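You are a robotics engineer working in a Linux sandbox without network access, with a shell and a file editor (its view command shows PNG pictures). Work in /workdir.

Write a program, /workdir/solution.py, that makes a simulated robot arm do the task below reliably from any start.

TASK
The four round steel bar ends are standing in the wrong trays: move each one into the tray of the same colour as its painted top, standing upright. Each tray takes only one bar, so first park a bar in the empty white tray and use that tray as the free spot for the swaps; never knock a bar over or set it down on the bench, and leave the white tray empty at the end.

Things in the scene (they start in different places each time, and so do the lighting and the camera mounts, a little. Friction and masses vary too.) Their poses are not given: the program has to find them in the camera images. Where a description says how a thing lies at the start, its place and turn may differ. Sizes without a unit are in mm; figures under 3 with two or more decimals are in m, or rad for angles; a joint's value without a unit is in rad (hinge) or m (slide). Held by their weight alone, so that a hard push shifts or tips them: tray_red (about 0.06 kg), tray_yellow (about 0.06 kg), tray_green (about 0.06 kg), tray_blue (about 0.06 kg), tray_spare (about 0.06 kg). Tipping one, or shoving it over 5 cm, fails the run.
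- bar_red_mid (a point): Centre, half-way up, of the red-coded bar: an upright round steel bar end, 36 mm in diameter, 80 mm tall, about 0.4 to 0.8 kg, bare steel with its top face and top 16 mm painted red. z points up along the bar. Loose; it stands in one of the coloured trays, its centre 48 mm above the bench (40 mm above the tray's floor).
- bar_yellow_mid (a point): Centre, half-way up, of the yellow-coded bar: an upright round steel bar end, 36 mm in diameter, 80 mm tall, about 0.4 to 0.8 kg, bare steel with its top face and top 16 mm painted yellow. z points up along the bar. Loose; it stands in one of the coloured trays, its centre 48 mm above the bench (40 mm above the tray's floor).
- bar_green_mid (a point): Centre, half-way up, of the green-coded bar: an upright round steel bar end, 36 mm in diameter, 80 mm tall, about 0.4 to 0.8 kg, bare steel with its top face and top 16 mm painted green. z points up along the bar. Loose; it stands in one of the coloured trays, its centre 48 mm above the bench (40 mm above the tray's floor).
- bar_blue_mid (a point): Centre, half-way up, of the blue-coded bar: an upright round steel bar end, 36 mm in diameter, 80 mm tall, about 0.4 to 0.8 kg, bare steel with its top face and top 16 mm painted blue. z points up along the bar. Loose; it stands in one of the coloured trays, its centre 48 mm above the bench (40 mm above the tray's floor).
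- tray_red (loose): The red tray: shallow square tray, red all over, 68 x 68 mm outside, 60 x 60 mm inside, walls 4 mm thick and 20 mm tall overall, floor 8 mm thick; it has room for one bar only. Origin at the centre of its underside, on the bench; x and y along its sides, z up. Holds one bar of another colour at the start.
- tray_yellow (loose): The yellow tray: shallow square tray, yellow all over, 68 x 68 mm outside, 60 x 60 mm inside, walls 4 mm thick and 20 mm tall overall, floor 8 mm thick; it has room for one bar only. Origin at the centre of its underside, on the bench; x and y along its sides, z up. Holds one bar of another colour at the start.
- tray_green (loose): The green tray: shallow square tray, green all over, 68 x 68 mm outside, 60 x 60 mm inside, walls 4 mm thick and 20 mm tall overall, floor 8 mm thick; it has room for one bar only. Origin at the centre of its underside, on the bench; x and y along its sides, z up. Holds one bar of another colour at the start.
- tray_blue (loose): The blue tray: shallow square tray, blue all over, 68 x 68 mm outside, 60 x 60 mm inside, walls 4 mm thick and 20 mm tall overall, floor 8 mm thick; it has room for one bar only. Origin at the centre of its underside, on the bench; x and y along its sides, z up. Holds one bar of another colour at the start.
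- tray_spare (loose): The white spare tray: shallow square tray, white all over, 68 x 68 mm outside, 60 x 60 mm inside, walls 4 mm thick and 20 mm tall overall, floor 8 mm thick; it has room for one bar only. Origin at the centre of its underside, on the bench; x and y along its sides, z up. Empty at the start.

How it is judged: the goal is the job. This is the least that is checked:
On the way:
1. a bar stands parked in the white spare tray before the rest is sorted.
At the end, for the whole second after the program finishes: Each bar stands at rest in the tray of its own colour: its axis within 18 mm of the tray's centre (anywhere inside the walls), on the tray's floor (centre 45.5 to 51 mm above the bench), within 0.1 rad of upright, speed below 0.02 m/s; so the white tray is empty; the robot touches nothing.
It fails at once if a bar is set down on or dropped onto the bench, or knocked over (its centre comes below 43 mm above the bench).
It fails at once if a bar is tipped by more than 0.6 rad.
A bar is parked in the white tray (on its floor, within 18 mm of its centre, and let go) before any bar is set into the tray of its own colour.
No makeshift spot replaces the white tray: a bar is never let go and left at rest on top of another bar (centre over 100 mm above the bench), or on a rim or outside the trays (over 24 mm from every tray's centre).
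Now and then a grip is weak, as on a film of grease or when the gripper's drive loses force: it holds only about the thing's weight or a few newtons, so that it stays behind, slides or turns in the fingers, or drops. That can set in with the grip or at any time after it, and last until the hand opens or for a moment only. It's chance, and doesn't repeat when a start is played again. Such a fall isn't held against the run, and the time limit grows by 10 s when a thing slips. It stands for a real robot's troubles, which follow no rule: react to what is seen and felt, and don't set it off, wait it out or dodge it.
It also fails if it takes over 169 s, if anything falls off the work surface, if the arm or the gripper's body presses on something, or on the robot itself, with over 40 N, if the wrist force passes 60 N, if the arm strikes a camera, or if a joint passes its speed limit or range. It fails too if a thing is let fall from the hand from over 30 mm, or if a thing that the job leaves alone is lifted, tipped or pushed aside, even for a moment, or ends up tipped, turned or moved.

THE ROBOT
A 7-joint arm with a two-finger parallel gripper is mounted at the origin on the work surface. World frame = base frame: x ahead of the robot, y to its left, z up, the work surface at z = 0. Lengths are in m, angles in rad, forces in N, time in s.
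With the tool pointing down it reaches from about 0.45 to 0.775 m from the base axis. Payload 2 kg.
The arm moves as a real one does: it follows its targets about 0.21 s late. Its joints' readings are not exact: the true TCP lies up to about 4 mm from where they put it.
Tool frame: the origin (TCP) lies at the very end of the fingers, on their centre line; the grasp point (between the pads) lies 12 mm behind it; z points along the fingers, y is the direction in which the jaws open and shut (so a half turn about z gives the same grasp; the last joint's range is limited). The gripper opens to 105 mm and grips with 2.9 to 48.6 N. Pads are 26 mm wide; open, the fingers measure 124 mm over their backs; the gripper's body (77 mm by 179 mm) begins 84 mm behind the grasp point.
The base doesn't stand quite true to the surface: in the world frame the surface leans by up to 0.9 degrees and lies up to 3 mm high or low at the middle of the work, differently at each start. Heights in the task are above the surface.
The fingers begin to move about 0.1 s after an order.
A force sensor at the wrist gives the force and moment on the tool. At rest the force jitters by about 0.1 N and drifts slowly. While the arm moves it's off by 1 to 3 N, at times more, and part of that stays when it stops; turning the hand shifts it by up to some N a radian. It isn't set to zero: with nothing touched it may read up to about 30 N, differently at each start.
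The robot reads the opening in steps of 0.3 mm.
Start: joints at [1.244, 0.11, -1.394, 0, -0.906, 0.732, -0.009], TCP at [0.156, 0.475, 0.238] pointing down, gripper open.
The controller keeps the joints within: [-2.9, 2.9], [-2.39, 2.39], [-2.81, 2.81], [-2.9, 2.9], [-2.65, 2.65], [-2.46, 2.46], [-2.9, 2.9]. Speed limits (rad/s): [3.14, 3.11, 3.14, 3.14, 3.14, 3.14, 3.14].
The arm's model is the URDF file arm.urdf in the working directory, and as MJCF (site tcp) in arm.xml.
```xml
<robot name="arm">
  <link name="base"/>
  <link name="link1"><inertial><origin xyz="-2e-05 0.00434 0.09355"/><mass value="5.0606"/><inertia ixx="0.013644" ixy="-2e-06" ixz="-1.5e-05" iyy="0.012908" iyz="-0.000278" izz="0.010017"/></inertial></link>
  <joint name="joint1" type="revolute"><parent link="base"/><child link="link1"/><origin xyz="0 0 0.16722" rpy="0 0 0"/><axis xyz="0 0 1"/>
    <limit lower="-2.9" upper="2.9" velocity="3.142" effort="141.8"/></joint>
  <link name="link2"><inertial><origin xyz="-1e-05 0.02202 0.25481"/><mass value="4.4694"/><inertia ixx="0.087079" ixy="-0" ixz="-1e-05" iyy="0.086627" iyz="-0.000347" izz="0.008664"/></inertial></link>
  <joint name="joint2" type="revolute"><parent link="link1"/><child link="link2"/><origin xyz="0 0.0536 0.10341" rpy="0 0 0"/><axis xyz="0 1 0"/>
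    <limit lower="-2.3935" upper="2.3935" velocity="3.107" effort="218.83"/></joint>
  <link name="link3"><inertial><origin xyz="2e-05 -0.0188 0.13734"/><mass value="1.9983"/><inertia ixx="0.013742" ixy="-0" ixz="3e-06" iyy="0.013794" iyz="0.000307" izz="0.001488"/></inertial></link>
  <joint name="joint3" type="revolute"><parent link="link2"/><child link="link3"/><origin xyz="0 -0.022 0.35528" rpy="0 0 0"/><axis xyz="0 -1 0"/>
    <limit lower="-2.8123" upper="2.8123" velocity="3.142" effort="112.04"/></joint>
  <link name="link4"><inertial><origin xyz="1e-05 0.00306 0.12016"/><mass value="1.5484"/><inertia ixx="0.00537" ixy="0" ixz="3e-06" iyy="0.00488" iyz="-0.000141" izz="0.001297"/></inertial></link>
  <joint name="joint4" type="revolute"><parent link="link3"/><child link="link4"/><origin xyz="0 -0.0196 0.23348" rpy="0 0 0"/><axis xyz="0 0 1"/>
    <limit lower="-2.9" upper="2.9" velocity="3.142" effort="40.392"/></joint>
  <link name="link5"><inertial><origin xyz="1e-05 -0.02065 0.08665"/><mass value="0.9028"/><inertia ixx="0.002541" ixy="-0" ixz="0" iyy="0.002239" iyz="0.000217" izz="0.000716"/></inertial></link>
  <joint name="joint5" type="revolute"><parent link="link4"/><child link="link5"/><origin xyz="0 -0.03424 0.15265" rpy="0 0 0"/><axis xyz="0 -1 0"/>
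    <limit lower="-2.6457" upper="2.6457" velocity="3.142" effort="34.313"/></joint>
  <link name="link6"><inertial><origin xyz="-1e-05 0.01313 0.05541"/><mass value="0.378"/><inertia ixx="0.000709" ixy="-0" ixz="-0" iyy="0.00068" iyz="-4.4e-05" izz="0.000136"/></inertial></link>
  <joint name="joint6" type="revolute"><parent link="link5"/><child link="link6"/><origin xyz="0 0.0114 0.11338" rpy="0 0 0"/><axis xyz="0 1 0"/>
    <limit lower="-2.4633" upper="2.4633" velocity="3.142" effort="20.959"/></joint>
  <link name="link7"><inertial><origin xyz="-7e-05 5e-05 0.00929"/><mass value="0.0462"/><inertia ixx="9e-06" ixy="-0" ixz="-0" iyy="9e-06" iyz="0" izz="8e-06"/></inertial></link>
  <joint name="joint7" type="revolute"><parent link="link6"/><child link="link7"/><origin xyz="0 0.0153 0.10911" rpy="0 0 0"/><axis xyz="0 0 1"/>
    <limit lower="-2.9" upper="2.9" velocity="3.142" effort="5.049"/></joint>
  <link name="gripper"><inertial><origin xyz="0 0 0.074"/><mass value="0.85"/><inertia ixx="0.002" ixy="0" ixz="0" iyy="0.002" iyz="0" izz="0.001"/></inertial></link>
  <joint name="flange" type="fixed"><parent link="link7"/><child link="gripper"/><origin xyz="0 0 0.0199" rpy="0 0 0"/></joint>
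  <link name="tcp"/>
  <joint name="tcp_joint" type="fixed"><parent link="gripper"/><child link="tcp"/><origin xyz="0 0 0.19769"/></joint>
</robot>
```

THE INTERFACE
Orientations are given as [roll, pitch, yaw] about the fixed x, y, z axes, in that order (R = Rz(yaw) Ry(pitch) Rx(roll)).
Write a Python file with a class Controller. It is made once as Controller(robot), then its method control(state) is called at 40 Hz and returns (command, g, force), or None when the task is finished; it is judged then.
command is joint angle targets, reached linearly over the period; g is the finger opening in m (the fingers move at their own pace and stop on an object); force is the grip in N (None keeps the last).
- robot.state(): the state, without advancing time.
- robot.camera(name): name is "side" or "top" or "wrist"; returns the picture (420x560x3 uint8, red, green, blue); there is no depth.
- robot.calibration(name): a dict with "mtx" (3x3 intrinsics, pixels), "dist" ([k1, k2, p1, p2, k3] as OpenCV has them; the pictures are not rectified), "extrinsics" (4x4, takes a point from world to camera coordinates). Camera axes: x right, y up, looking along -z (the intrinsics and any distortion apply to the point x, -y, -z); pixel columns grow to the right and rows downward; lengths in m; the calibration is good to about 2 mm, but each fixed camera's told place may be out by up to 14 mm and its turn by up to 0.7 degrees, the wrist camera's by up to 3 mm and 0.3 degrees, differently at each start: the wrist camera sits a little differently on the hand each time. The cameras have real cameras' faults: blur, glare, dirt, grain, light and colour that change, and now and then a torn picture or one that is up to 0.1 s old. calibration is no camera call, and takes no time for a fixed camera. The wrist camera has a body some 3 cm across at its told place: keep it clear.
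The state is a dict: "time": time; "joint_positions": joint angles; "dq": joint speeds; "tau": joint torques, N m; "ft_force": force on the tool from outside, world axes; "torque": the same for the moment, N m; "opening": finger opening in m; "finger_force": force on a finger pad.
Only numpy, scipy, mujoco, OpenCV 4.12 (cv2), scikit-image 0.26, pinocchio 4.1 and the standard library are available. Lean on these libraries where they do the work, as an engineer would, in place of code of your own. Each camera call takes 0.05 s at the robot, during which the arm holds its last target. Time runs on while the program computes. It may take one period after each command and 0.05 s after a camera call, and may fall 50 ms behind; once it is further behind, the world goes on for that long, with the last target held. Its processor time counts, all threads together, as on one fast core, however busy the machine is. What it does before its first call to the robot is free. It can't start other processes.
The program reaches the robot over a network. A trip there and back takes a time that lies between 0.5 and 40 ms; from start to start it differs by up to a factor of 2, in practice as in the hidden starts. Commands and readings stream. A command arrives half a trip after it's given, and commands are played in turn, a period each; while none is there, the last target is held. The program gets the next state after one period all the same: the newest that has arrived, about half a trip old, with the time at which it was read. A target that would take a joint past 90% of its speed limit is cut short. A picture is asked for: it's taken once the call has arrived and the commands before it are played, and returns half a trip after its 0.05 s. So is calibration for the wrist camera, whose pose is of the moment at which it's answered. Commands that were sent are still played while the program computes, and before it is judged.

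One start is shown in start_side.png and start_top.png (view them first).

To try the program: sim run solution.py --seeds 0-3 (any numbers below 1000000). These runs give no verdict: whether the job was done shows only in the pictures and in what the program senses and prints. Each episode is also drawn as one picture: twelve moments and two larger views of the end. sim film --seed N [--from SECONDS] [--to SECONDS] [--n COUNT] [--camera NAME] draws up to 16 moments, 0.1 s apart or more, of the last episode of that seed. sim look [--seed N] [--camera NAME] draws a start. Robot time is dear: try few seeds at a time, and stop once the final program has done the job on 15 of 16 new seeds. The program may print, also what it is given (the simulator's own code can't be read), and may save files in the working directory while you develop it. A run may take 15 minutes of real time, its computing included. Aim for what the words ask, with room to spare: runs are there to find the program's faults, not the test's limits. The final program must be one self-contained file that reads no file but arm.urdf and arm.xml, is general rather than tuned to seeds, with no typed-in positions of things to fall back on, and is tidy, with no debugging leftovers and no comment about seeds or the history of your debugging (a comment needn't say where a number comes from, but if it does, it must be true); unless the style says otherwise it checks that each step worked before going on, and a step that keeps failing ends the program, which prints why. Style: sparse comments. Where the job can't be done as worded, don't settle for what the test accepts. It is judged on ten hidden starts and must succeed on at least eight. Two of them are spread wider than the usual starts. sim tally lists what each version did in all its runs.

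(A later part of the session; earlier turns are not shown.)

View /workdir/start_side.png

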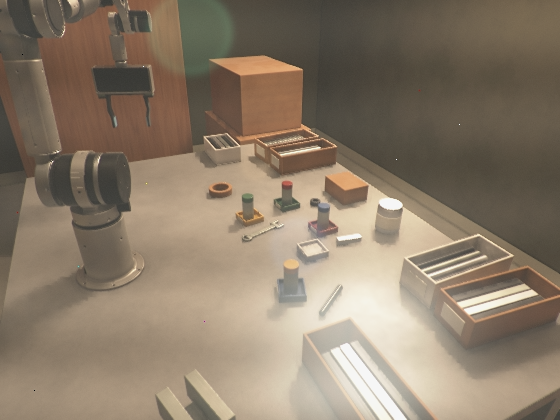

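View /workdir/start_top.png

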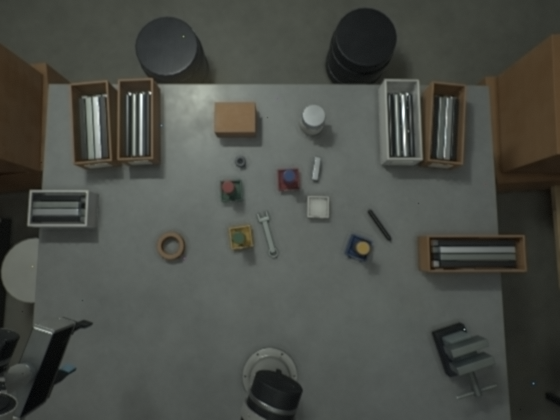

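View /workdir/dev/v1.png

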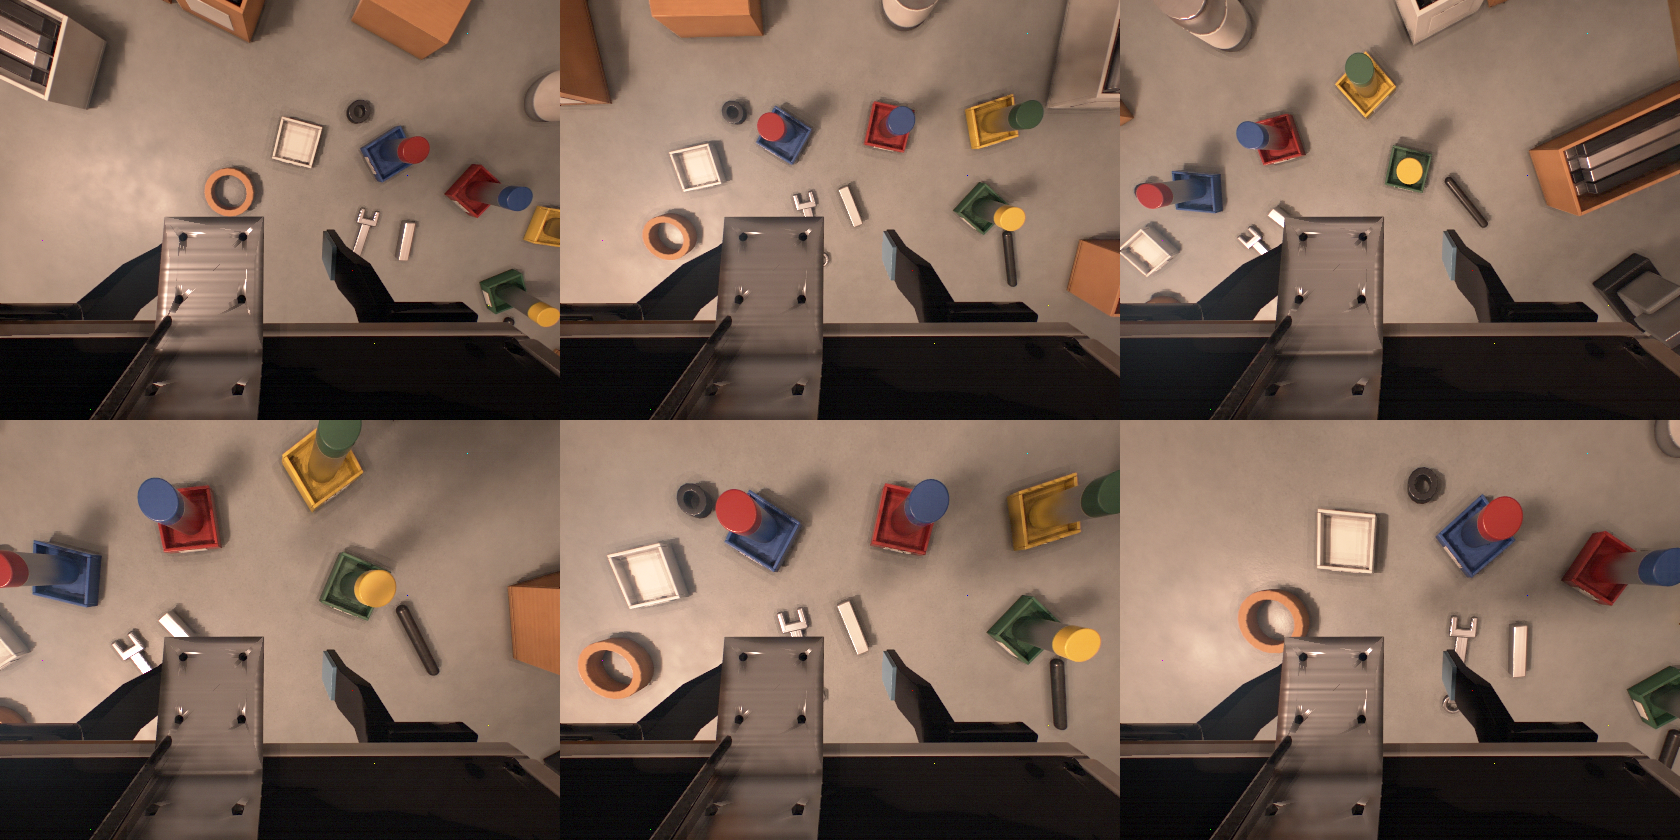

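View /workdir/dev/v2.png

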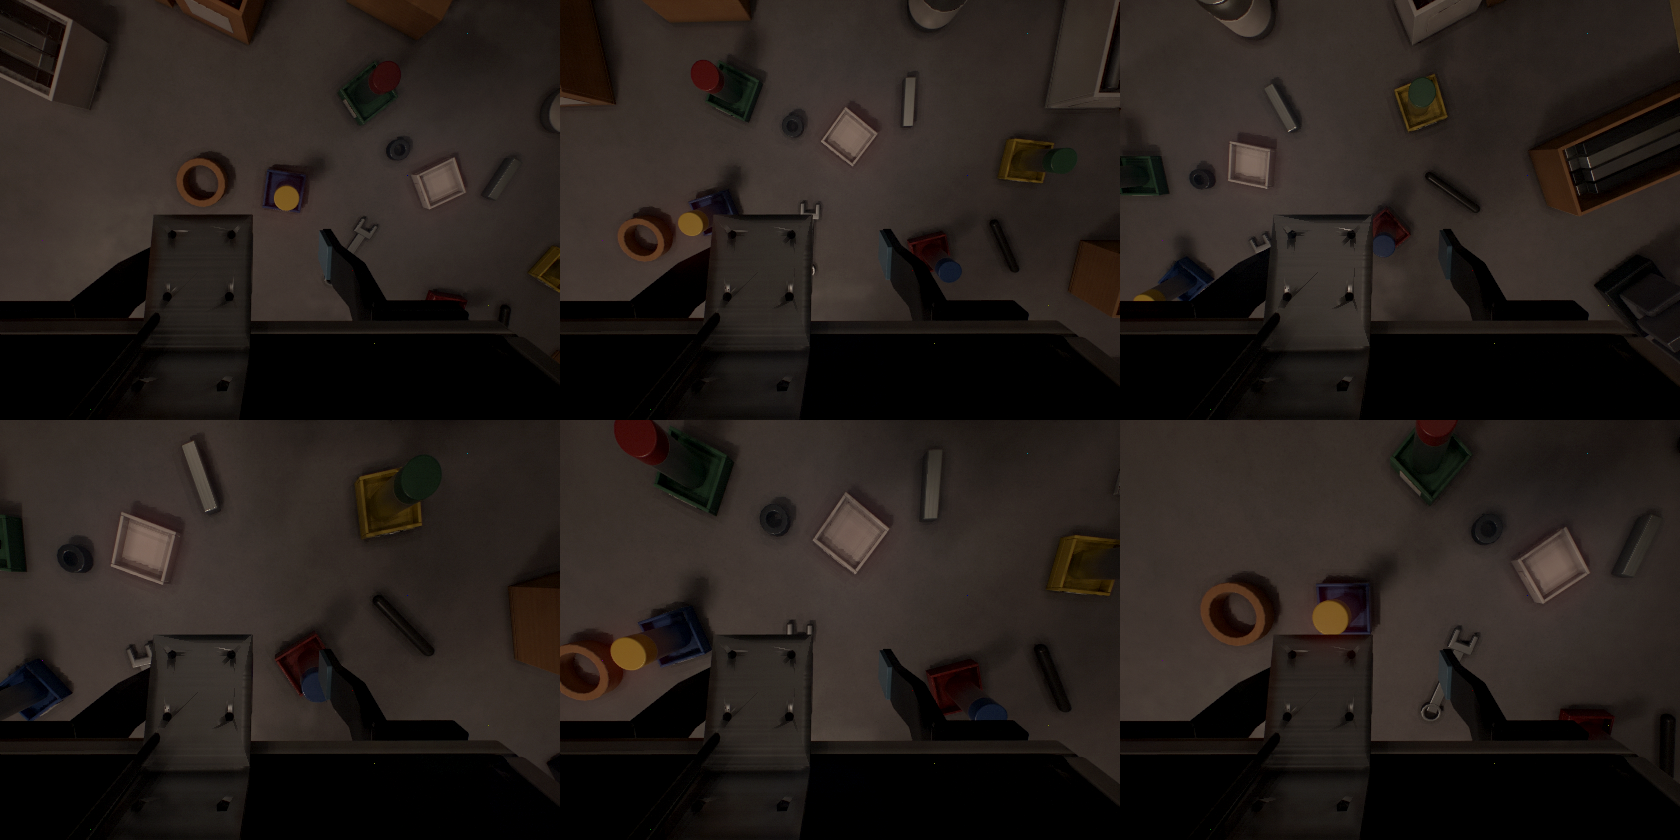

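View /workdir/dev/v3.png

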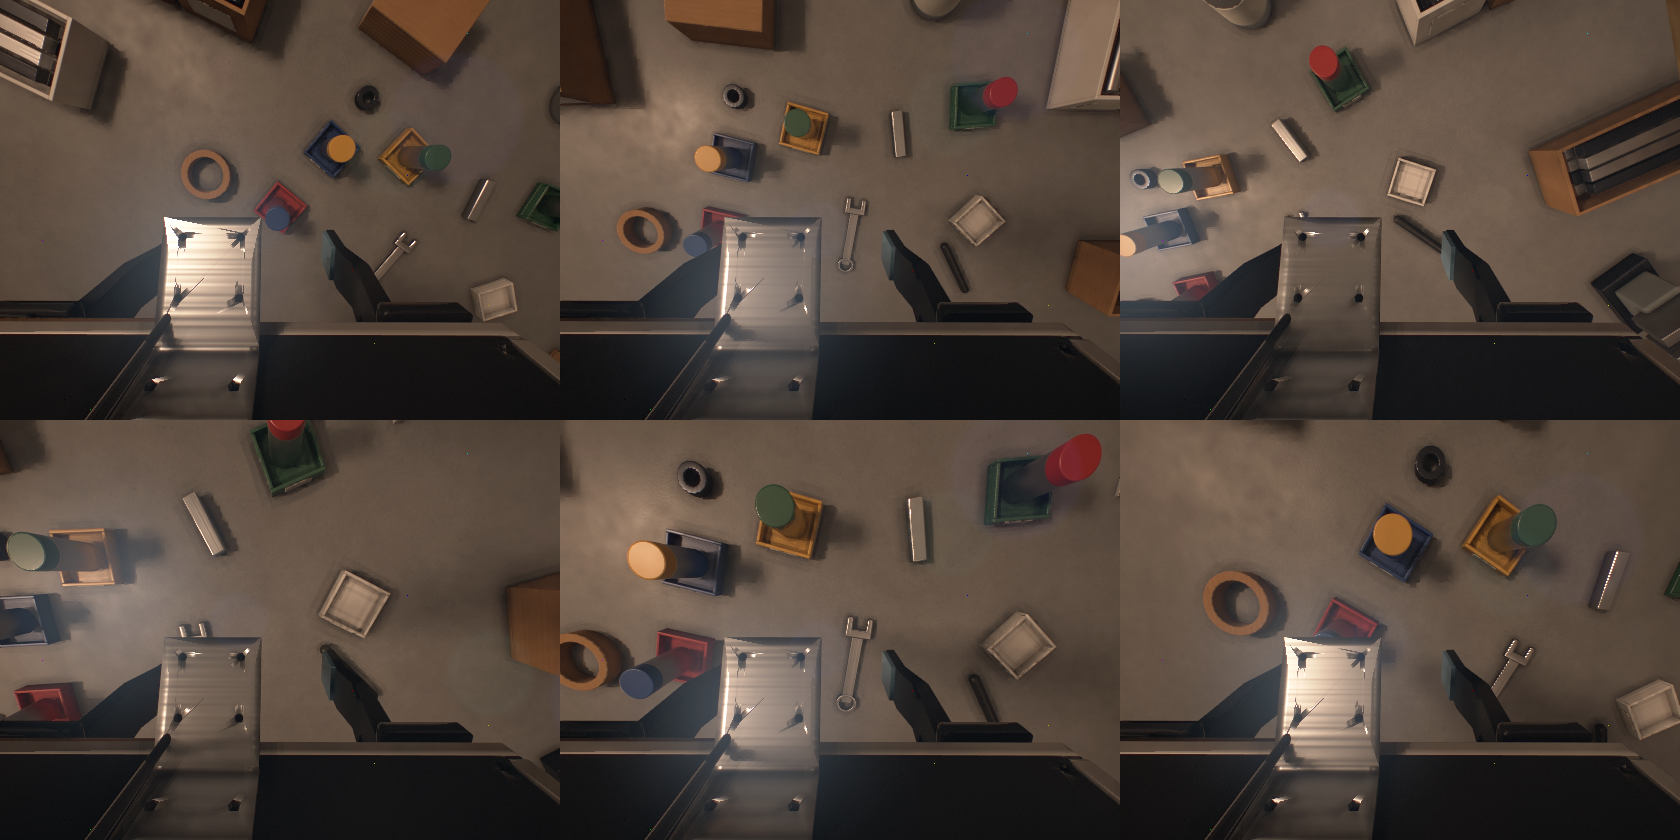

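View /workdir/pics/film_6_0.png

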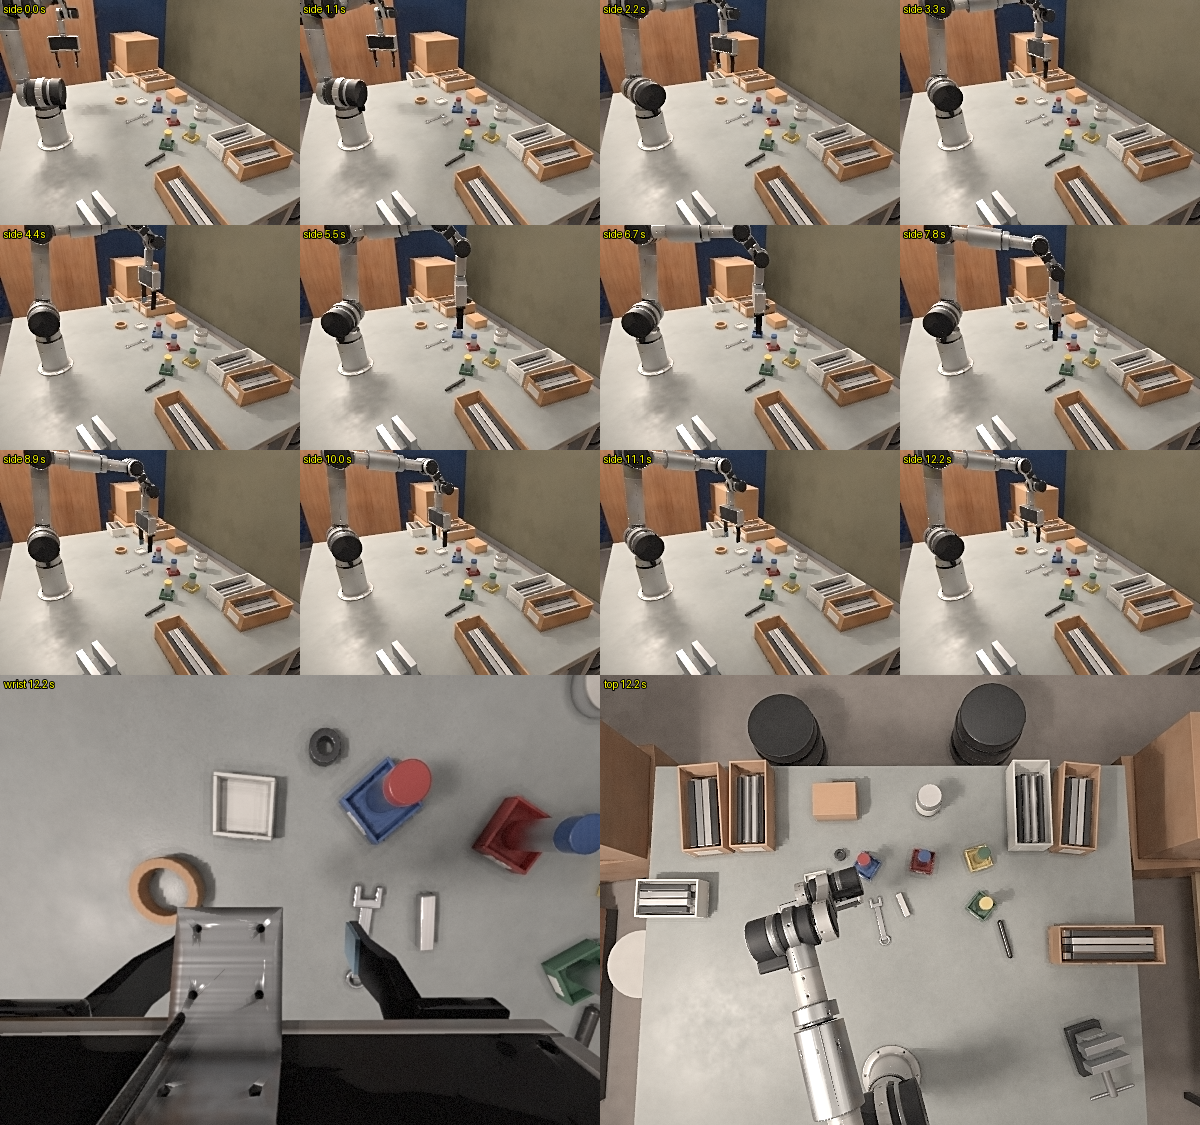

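```bash
cd /workdir; cat > dev/vis.py <<'E'
import numpy as np, cv2
COLOURS=('red','yellow','green','blue')
class View:
    def __init__(s,img,cal):
        s.K=cal['mtx']; s.E=np.diag([1,-1,-1,1.])@cal['extrinsics']
        s.eye=np.linalg.inv(s.E)[:3,3]
        s.free=np.zeros(img.shape[:2],np.uint8); s.free[2:205,2:-2]=1; s.free[205:290,400:-2]=1; s.free[205:290,2:70]=1
        f=cv2.GaussianBlur(cv2.medianBlur(img,3).astype(np.float32),(0,0),.6)
        grey=np.median(f[:205:3,::3].reshape(-1,3),axis=0)
        s.log=np.log(f/grey+.15).astype(np.float32)
    def ortho(s,centre,half,z,res):
        n=int(round(half/res))*2+1
        o=np.asarray(centre[:2])-(n//2)*res
        H=s.K@s.E[:3]@np.array([[res,0,o[0]],[0,res,o[1]],[0,0,z],[0,0,1]])
        im=cv2.warpPerspective(s.log,H,(n,n),flags=cv2.INTER_LINEAR|cv2.WARP_INVERSE_MAP,borderMode=cv2.BORDER_REPLICATE)
        ok=cv2.warpPerspective(s.free,H,(n,n),flags=cv2.INTER_NEAREST|cv2.WARP_INVERSE_MAP)
        return im,ok,o
M=np.array([[.35,.35,.35],[1,-1,0],[.58,.58,-1.15]],np.float32)
def edges(im,ok,res):
    f=cv2.transform(im,M)
    gx=cv2.Scharr(f,-1,1,0)/32; gy=cv2.Scharr(f,-1,0,1)/32
    c=(gx*gx-gy*gy).sum(2); s=(2*gx*gy).sum(2); m=(gx*gx+gy*gy).sum(2)
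    w=ok/(m+(.05*res/.002)**2)
    return (c*w).astype(np.float32),(s*w).astype(np.float32)
def kernel(pts,ang,res):
    n=int(np.abs(pts).max()/res)+2
    k=np.zeros((2,2*n+1,2*n+1),np.float32)
    p=pts/res+n; i=np.floor(p).astype(int); f=p-i
    for dx in (0,1):
        for dy in (0,1):
            w=np.abs(1-dx-f[:,0])*np.abs(1-dy-f[:,1])/len(p)
            np.add.at(k[0],(i[:,1]+dy,i[:,0]+dx),w*np.cos(2*ang)); np.add.at(k[1],(i[:,1]+dy,i[:,0]+dx),w*np.sin(2*ang))
    return k
def square(th,h=.034):
    t=np.linspace(-h*.9,h*.9,30); P=[];A=[]
    for k in range(4):
        a=th+k*np.pi/2; n=np.array([np.cos(a),np.sin(a)]); P.append(h*n+t[:,None]*[-n[1],n[0]]); A+=[a]*30
    return np.vstack(P),np.array(A)
def circle(r=.018):
    a=np.linspace(0,2*np.pi,90,endpoint=False); return r*np.c_[np.cos(a),np.sin(a)],a
def corr(e,k): return cv2.filter2D(e[0],-1,k[0])+cv2.filter2D(e[1],-1,k[1])
def peaks(S,thr,r):
    y,x=np.nonzero((S==cv2.dilate(S,np.ones((r,r))))&(S>thr)); return sorted(zip(S[y,x],x,y))[::-1]
if __name__=='__main__':
    import pickle,time
    for f in range(4):
        sh,_=pickle.load(open(f'dev/sv{f}.pkl','rb')); out=[]
        for c,img,cal,st in [s for s in sh if s[0]=='wrist'][::2]:
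            t=time.time();v=View(img,cal); res=.002
            im,ok,o=v.ortho(v.eye,.32,.02,res); e=edges(im,ok,res)
            TH=np.radians(np.arange(0,90,5)); S=np.array([corr(e,kernel(*square(a),res)) for a in TH]); A=S.argmax(0); S=S.max(0)
            d=np.clip(np.exp(im)*100,0,255).astype(np.uint8)[...,::-1].copy(); d=cv2.resize(d,None,fx=2,fy=2)
            for s_,x,y in peaks(S,.3,21):
                P=square(TH[A[y,x]])[0]/res+[x,y]; cv2.polylines(d,[(P*2+.5).astype(np.int32)],True,(255,255,255)); cv2.putText(d,f'{s_:.2f}',(2*x+30,2*y-30),0,.5,(0,255,255))
            im,ok,o=v.ortho(v.eye,.32,.088,res); e=edges(im,ok,res); S=corr(e,kernel(*circle(),res))
            k=(v.eye[2]-.02)/(v.eye[2]-.088)
            for s_,x,y in peaks(S,.4,15):
                p=((np.array([x,y])-160)*k+160)*2; cv2.circle(d,(int(p[0]),int(p[1])),int(18*k),(255,255,0)); cv2.putText(d,f'{s_:.2f}',(int(p[0])+20,int(p[1])+30),0,.5,(255,255,0))
            out.append(d[:,150:560])
        print(time.time()-t)
        cv2.imwrite(f'dev/d{f}.png',np.vstack([np.hstack(out[:3]),np.hstack(out[3:])]))
E
python3 dev/vis.py
```

View /workdir/dev/d3.png

View /workdir/dev/d2.png

```text
0.2429027557373047
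0.22643089294433594
0.2468867301940918
0.2420334815979004
```

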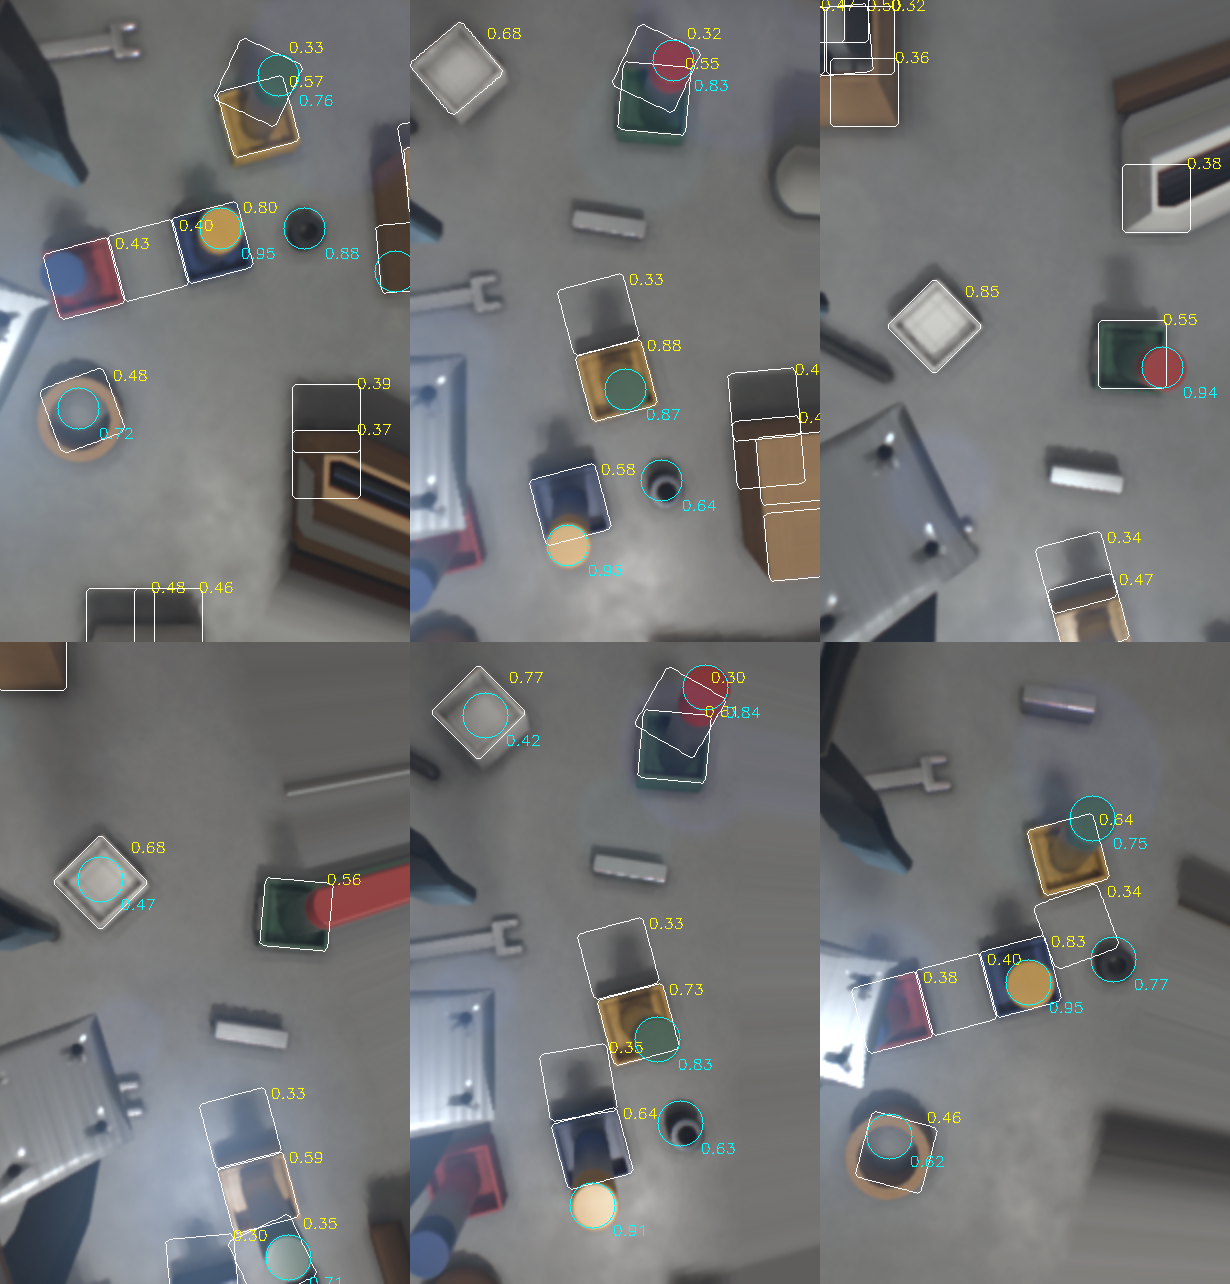

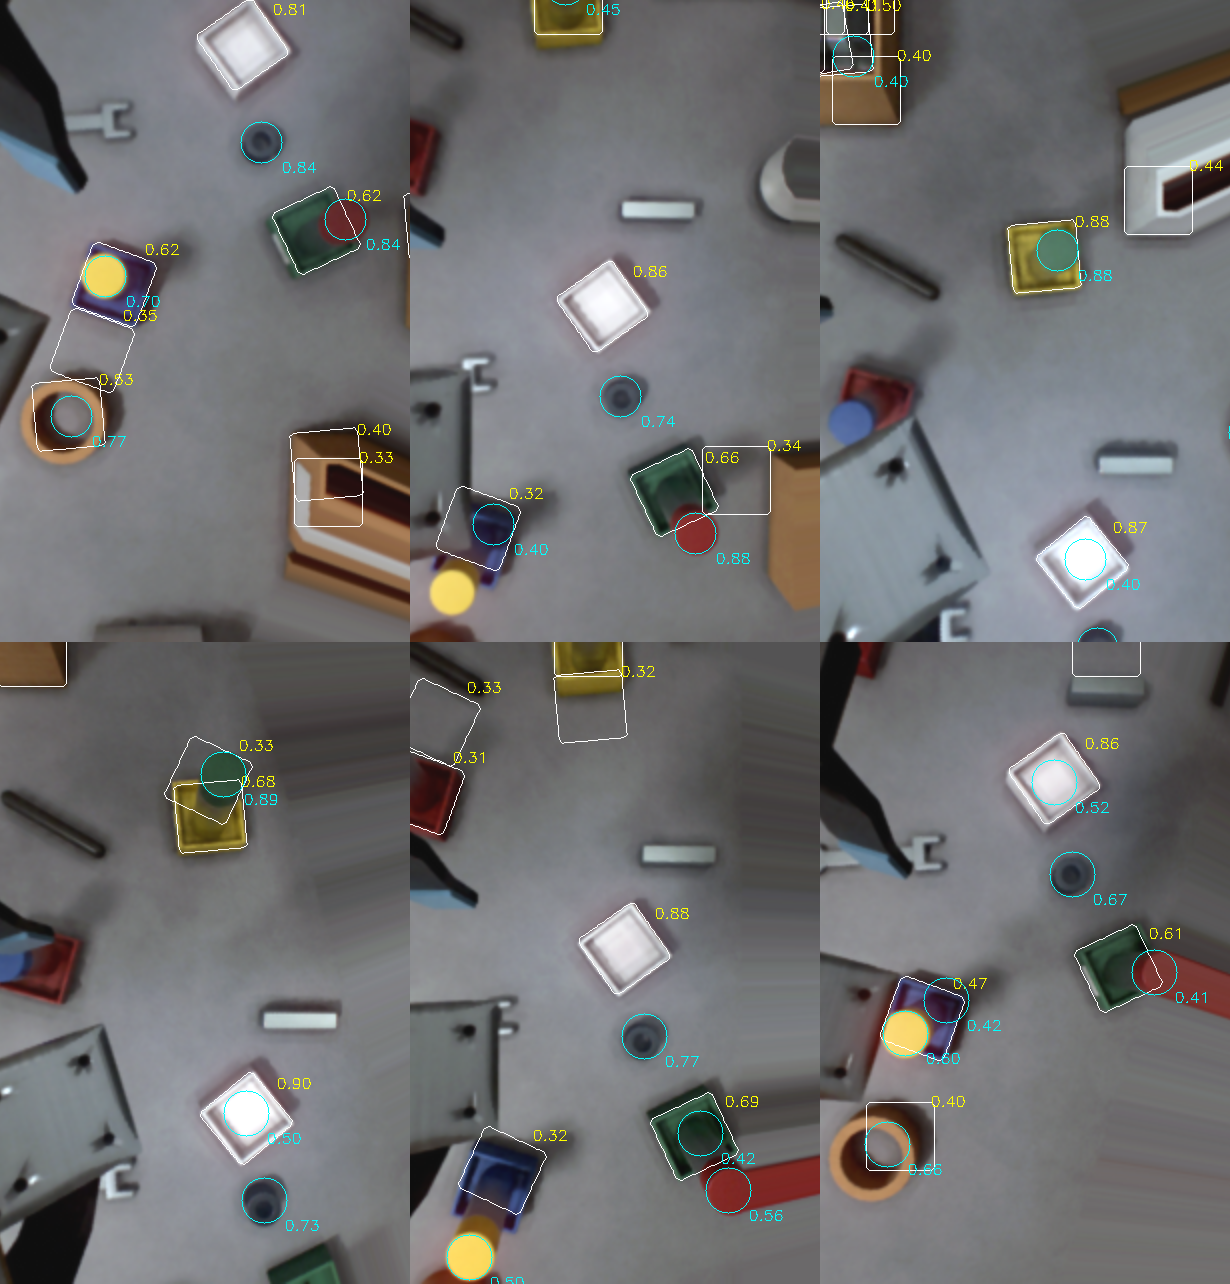

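```bash
cd /workdir; cat > dev/t1.py <<'E'
import sys; sys.path.insert(0,'dev')
from vis import *
import pickle,colorsys
np.set_printoptions(precision=4,suppress=True)
def sq(th,h=.034):
    t=np.linspace(.3*h,.92*h,15); t=np.r_[t,-t]; P=[];A=[]
    for k in range(4):
        a=th+k*np.pi/2; n=np.array([np.cos(a),np.sin(a)]); P.append(h*n+t[:,None]*[-n[1],n[0]]); A+=[a]*30
    return np.vstack(P),np.array(A)
res=.002;TH=np.radians(np.arange(0,90,5));KS=[kernel(*sq(a),res) for a in TH]
def col(im,x,y,P):
    p=np.clip(np.round(P/res+[x,y]).astype(int),0,len(im)-1); c=np.median(np.exp(im[p[:,1],p[:,0]])-.15,0); h,s,v=colorsys.rgb_to_hsv(*c); return round(h*360),round(float(s),2),round(float(v),2)
for f in range(4):
    sh,log=pickle.load(open(f'dev/sv{f}.pkl','rb')); D={'t':[],'b':[]}
    for c,img,cal,st in [s for s in sh if s[0]=='wrist'][::2]:
        v=View(img,cal)
        im,ok,o=v.ortho(v.eye,.32,.02,res); e=edges(im,ok,res)
        S=np.array([corr(e,k) for k in KS]); A=S.argmax(0); S=S.max(0)
        for s_,x,y in peaks(S,.42,21): D['t'].append((np.r_[o+res*np.array([x,y]),.02],v.eye,round(float(s_),2),col(im,x,y,sq(TH[A[y,x]],.030)[0])))
        im,ok,o=v.ortho(v.eye,.32,.088,res); e=edges(im,ok,res); S=corr(e,kernel(*circle(),res))
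        for s_,x,y in peaks(S,.6,15): D['b'].append((np.r_[o+res*np.array([x,y]),.088],v.eye,round(float(s_),2),col(im,x,y,circle(.01)[0])))
    print('file',f)
    for k,L in D.items():
        L=sorted(L,key=lambda d:-d[2])
        while L:
            C=[d for d in L if np.linalg.norm(d[0]-L[0][0])<.02]; L=[d for d in L if np.linalg.norm(d[0]-L[0][0])>=.02]
            A=np.diag([0,0,1e-4]);b=A@C[0][0]
            for p,e,_,_ in C:
                u=(p-e)/np.linalg.norm(p-e); P=np.eye(3)-np.outer(u,u); A=A+P; b=b+P@p
            print(k,np.linalg.solve(A,b),[(d[2],d[3]) for d in C])
T=np.array([l[0]['time'] for l in log]);Q=np.array([l[0]['joint_positions'] for l in log]);C=np.array([l[1] for l in log]);F=np.array([l[0]['ft_force'] for l in log])
for i in range(60,100,2): print(round(T[i],3),Q[i]-C[i],F[i])
E
python3 dev/t1.py
```

```text
file 0
t [ 0.619  -0.2343  0.0219] [(0.83, (3, 0.72, 0.69)), (0.79, (2, 0.78, 0.65)), (0.78, (4, 0.75, 0.5)), (0.66, (4, 0.76, 0.62))]
t [0.5373 0.2888 0.0227] [(0.8, (119, 0.42, 0.26)), (0.64, (138, 0.23, 0.35)), (0.62, (61, 0.09, 0.39)), (0.59, (160, 0.12, 0.39))]
t [0.5526 0.0631 0.0174] [(0.76, (212, 0.51, 0.47)), (0.68, (218, 0.51, 0.58)), (0.68, (219, 0.56, 0.58)), (0.51, (215, 0.56, 0.62)), (0.51, (221, 0.61, 0.45))]
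t [ 0.4665 -0.0583  0.044 ] [(0.52, (35, 0.73, 1.09)), (0.42, (40, 0.82, 1.08))]
t [ 0.3731 -0.5859  0.02  ] [(0.48, (357, 0.33, 0.29))]
t [ 0.3731 -0.5539  0.02  ] [(0.48, (23, 0.59, 0.19))]
t [ 0.7087 -0.0791  0.02  ] [(0.45, (181, 0.01, 0.99))]
t [0.4706 0.1787 0.0255] [(0.45, (62, 0.05, 1.37)), (0.43, (74, 0.07, 1.16))]
t [ 0.6327 -0.1644  0.0053] [(0.44, (214, 0.01, 1.0)), (0.43, (326, 0.01, 0.97))]
t [ 0.3938 -0.5176 -0.0043] [(0.43, (29, 0.52, 0.82)), (0.42, (31, 0.56, 0.76))]
b [0.5502 0.066  0.0895] [(0.95, (40, 0.67, 1.69)), (0.95, (39, 0.67, 1.66)), (0.93, (39, 0.65, 1.74)), (0.92, (39, 0.7, 1.58))]
b [0.5348 0.2881 0.0943] [(0.93, (3, 0.7, 1.23)), (0.91, (2, 0.69, 1.22)), (0.61, (2, 0.73, 1.25))]
b [0.6533 0.1096 0.0227] [(0.86, (5, 0.22, 0.19)), (0.81, (2, 0.25, 0.19))]
b [ 0.6158 -0.2337  0.0883] [(0.86, (137, 0.36, 0.76)), (0.85, (135, 0.3, 0.83)), (0.81, (136, 0.34, 0.79)), (0.8, (135, 0.36, 0.73))]
b [0.6554 0.0999 0.0202] [(0.72, (0, 0.2, 0.22)), (0.6, (15, 0.15, 0.37))]
b [0.4498 0.2522 0.088 ] [(0.6, (21, 0.17, 0.46))]
file 1
t [0.5656 0.2231 0.0265] [(0.81, (34, 0.0, 1.32)), (0.8, (20, 0.04, 1.21)), (0.78, (205, 0.03, 1.29)), (0.74, (209, 0.06, 1.39))]
t [ 0.6322 -0.0975  0.0239] [(0.8, (358, 0.48, 0.61)), (0.69, (359, 0.5, 0.65)), (0.69, (0, 0.45, 0.61)), (0.69, (357, 0.33, 0.58)), (0.67, (359, 0.54, 0.55))]
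t [ 0.4945 -0.2727  0.0238] [(0.74, (150, 0.25, 0.53)), (0.73, (142, 0.21, 0.59)), (0.66, (134, 0.27, 0.62)), (0.59, (138, 0.17, 0.63))]
t [ 0.6407 -0.2681  0.018 ] [(0.73, (42, 0.5, 1.05)), (0.7, (40, 0.59, 0.82)), (0.68, (37, 0.47, 1.02)), (0.62, (41, 0.54, 0.97))]
t [0.6183 0.0731 0.0282] [(0.72, (222, 0.51, 0.7)), (0.65, (220, 0.45, 0.74)), (0.65, (222, 0.26, 0.57)), (0.63, (224, 0.51, 0.57)), (0.61, (228, 0.51, 0.62))]
t [ 0.3691 -0.5939  0.02  ] [(0.55, (331, 0.09, 0.53))]
t [ 0.3451 -0.5939  0.02  ] [(0.46, (335, 0.09, 0.53))]
t [ 0.3731 -0.5559  0.02  ] [(0.43, (351, 0.14, 0.46))]
t [ 0.6347 -0.0751  0.02  ] [(0.42, (0, 0.49, 0.66))]
t [ 0.3251 -0.5559  0.02  ] [(0.42, (20, 0.48, 0.49))]
b [ 0.4957 -0.2748  0.092 ] [(0.97, (52, 0.53, 1.59)), (0.84, (50, 0.56, 1.5)), (0.83, (50, 0.58, 1.46)), (0.81, (43, 0.56, 1.3))]
b [0.624  0.0745 0.0955] [(0.94, (357, 0.54, 1.16)), (0.88, (358, 0.57, 1.14)), (0.84, (360, 0.61, 1.08)), (0.83, (1, 0.62, 0.91))]
b [ 0.6325 -0.0999  0.0949] [(0.88, (223, 0.51, 1.0)), (0.88, (222, 0.54, 1.17)), (0.87, (222, 0.54, 1.12)), (0.83, (222, 0.52, 0.9))]
b [ 0.6404 -0.2716  0.0922] [(0.85, (144, 0.26, 0.83)), (0.75, (142, 0.29, 0.58))]
b [0.6563 0.1503 0.0129] [(0.83, (255, 0.04, 0.44)), (0.77, (302, 0.04, 0.41))]
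b [0.4607 0.2769 0.088 ] [(0.76, (212, 0.05, 1.14))]
b [0.6554 0.1509 0.0199] [(0.71, (219, 0.16, 0.59)), (0.69, (223, 0.14, 0.47))]
file 2
t [ 0.5803 -0.3361  0.021 ] [(0.88, (52, 0.72, 1.11)), (0.8, (48, 0.85, 0.91)), (0.77, (48, 0.75, 1.1)), (0.69, (41, 0.63, 0.86))]
t [ 0.6152 -0.033   0.0226] [(0.87, (245, 0.03, 2.09)), (0.86, (259, 0.02, 1.78)), (0.85, (221, 0.1, 2.24)), (0.83, (292, 0.02, 1.6)), (0.82, (256, 0.03, 1.91)), (0.77, (238, 0.03, 1.84))]
t [0.6843 0.1518 0.0251] [(0.72, (134, 0.35, 0.55)), (0.65, (131, 0.31, 0.65)), (0.63, (138, 0.22, 0.4)), (0.59, (133, 0.32, 0.44))]
t [0.4852 0.2053 0.0244] [(0.58, (271, 0.54, 0.65)), (0.48, (263, 0.46, 0.79))]
t [ 0.3451 -0.594   0.02  ] [(0.56, (306, 0.05, 0.41))]
t [ 0.3691 -0.594   0.02  ] [(0.55, (192, 0.02, 0.47))]
t [ 0.3711 -0.554   0.02  ] [(0.51, (3, 0.37, 0.47))]
t [ 0.3271 -0.556   0.02  ] [(0.44, (26, 0.84, 0.35))]
t [0.4447 0.3349 0.02  ] [(0.43, (17, 0.62, 0.56))]
b [ 0.5813 -0.3314  0.0914] [(0.89, (136, 0.46, 0.62)), (0.88, (149, 0.36, 1.07))]
b [0.6862 0.1578 0.0912] [(0.88, (1, 0.75, 1.19)), (0.84, (359, 0.69, 0.85))]
b [0.6324 0.064  0.0226] [(0.84, (212, 0.27, 0.72)), (0.67, (218, 0.2, 0.58))]
b [0.4587 0.3209 0.088 ] [(0.77, (337, 0.05, 1.1))]
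b [0.6325 0.054  0.0318] [(0.77, (212, 0.2, 0.57)), (0.74, (219, 0.22, 0.78))]
b [ 0.6133 -0.0051  0.0935] [(0.76, (230, 0.27, 0.67)), (0.73, (227, 0.33, 0.5))]
b [0.4872 0.2053 0.0915] [(0.7, (48, 0.63, 2.28)), (0.6, (46, 0.58, 2.35))]
b [0.4721 0.292  0.088 ] [(0.66, (40, 0.19, 1.2))]
file 3
t [0.6281 0.0412 0.0247] [(0.89, (36, 0.54, 1.2)), (0.75, (46, 0.43, 0.97)), (0.67, (34, 0.53, 1.17)), (0.63, (18, 0.13, 1.37)), (0.58, (66, 0.27, 0.86))]
t [0.5829 0.1639 0.0234] [(0.84, (215, 0.41, 0.73)), (0.81, (216, 0.44, 0.7)), (0.64, (232, 0.23, 0.96)), (0.61, (223, 0.32, 0.99))]
t [ 0.4701 -0.2676  0.023 ] [(0.81, (64, 0.01, 1.53)), (0.74, (24, 0.04, 1.12)), (0.66, (29, 0.06, 1.37)), (0.63, (36, 0.05, 1.23))]
t [ 0.6667 -0.2378  0.0172] [(0.62, (202, 0.27, 0.64)), (0.56, (182, 0.26, 0.64)), (0.55, (179, 0.14, 0.56)), (0.54, (161, 0.22, 0.55))]
t [ 0.3711 -0.5539  0.02  ] [(0.5, (233, 0.15, 0.42))]
t [0.4907 0.543  0.02  ] [(0.46, (117, 0.0, 0.62))]
t [0.8107 0.099  0.02  ] [(0.45, (30, 0.47, 1.26))]
t [ 0.3691 -0.5859  0.02  ] [(0.45, (245, 0.09, 0.52))]
t [ 0.3251 -0.5539  0.02  ] [(0.45, (57, 0.1, 0.48))]
t [0.5387 0.543  0.02  ] [(0.44, (33, 0.08, 0.73))]
t [0.6211 0.0181 0.02  ] [(0.43, (328, 0.04, 0.84))]
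t [0.7759 0.0658 0.02  ] [(0.42, (5, 0.17, 0.58))]
t [ 0.3451 -0.5759  0.02  ] [(0.42, (219, 0.2, 0.48))]
b [0.5818 0.1661 0.0936] [(0.95, (39, 0.61, 1.72)), (0.95, (37, 0.58, 1.65)), (0.93, (35, 0.38, 1.99)), (0.91, (36, 0.26, 2.21))]
b [ 0.6696 -0.234   0.0879] [(0.94, (359, 0.59, 1.34)), (0.84, (355, 0.64, 1.16)), (0.83, (348, 0.62, 1.24))]
b [0.6785 0.1476 0.0111] [(0.88, (218, 0.16, 0.44)), (0.77, (221, 0.14, 0.39))]
b [0.6305 0.0392 0.0915] [(0.87, (148, 0.26, 0.89)), (0.83, (147, 0.25, 0.86)), (0.76, (166, 0.33, 0.83)), (0.75, (169, 0.31, 0.81)), (0.71, (167, 0.11, 1.41))]
b [0.4647 0.315  0.088 ] [(0.72, (214, 0.12, 1.26))]
b [0.6749 0.1461 0.0116] [(0.64, (228, 0.18, 0.38)), (0.63, (226, 0.23, 0.32))]
b [0.4741 0.286  0.088 ] [(0.62, (210, 0.06, 1.15))]
1.717 [ 0.0784 -0.0071 -0.0112  0.     -0.004  -0.0061 -0.0003] [ -0.9237  -7.5059 -22.6927]
1.767 [ 0.0618 -0.0061 -0.0095  0.     -0.0039 -0.0054 -0.0003] [ -0.8348  -7.6279 -22.2407]
1.817 [ 0.0463 -0.0052 -0.008   0.     -0.0037 -0.0046 -0.0003] [ -0.8625  -6.6929 -22.3281]
1.867 [ 0.0324 -0.0043 -0.0066  0.     -0.0036 -0.0039 -0.0003] [ -1.1881  -7.4437 -21.9339]
1.917 [ 0.0213 -0.0035 -0.0053  0.     -0.0031 -0.003  -0.0003] [ -1.8673  -7.3977 -21.3549]
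1.967 [ 0.0135 -0.0028 -0.004   0.     -0.0024 -0.0022 -0.0003] [ -1.4211  -6.7751 -21.8458]
2.017 [ 0.0086 -0.0021 -0.0029  0.0001 -0.0018 -0.0017 -0.0003] [ -1.8909  -6.653  -21.8787]
2.067 [ 0.0057 -0.0016 -0.0021  0.0001 -0.0014 -0.0013 -0.0003] [ -1.5224  -6.9846 -22.0778]
2.117 [ 0.004  -0.0011 -0.0015  0.0001 -0.0011 -0.0009 -0.0003] [ -1.7373  -6.6408 -22.0551]
2.167 [ 0.0031 -0.0008 -0.0011  0.0001 -0.0009 -0.0007 -0.0003] [ -1.8375  -6.693  -21.8153]
2.217 [ 0.0025 -0.0006 -0.0008  0.0001 -0.0007 -0.0006 -0.0003] [ -1.84    -6.5942 -21.9123]
2.267 [ 0.0021 -0.0005 -0.0006  0.0001 -0.0006 -0.0004 -0.0003] [ -1.7707  -6.7045 -21.8151]
2.317 [ 0.0017 -0.0003 -0.0005  0.0001 -0.0004 -0.0003 -0.0003] [ -1.9244  -6.682  -21.834 ]
2.483 [ 0.0008 -0.0001 -0.0002  0.0001 -0.0002 -0.0001 -0.0003] [ -1.9023  -6.5821 -21.8955]
2.533 [ 0.0009 -0.0001 -0.0001  0.0001 -0.0002 -0.0001 -0.0003] [ -1.8818  -6.5489 -21.8982]
2.583 [ 0.0027 -0.0001 -0.0001  0.0001 -0.0001 -0.0001 -0.0003] [ -1.9463  -6.6139 -21.9054]
2.633 [ 0.0074 -0.     -0.0001  0.0001 -0.0001 -0.0001 -0.0003] [ -1.8662  -6.5852 -21.8862]
2.683 [ 0.0153 -0.     -0.0001  0.0001 -0.     -0.     -0.0003] [ -2.1671  -6.3242 -21.9254]
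2.733 [ 0.0263 -0.     -0.0001  0.0001 -0.     -0.     -0.0003] [ -1.6753  -6.0982 -22.2169]
2.783 [ 0.0398 -0.0001 -0.0001  0.0001  0.      0.     -0.0001] [ -2.0148  -5.8521 -22.3663]
```

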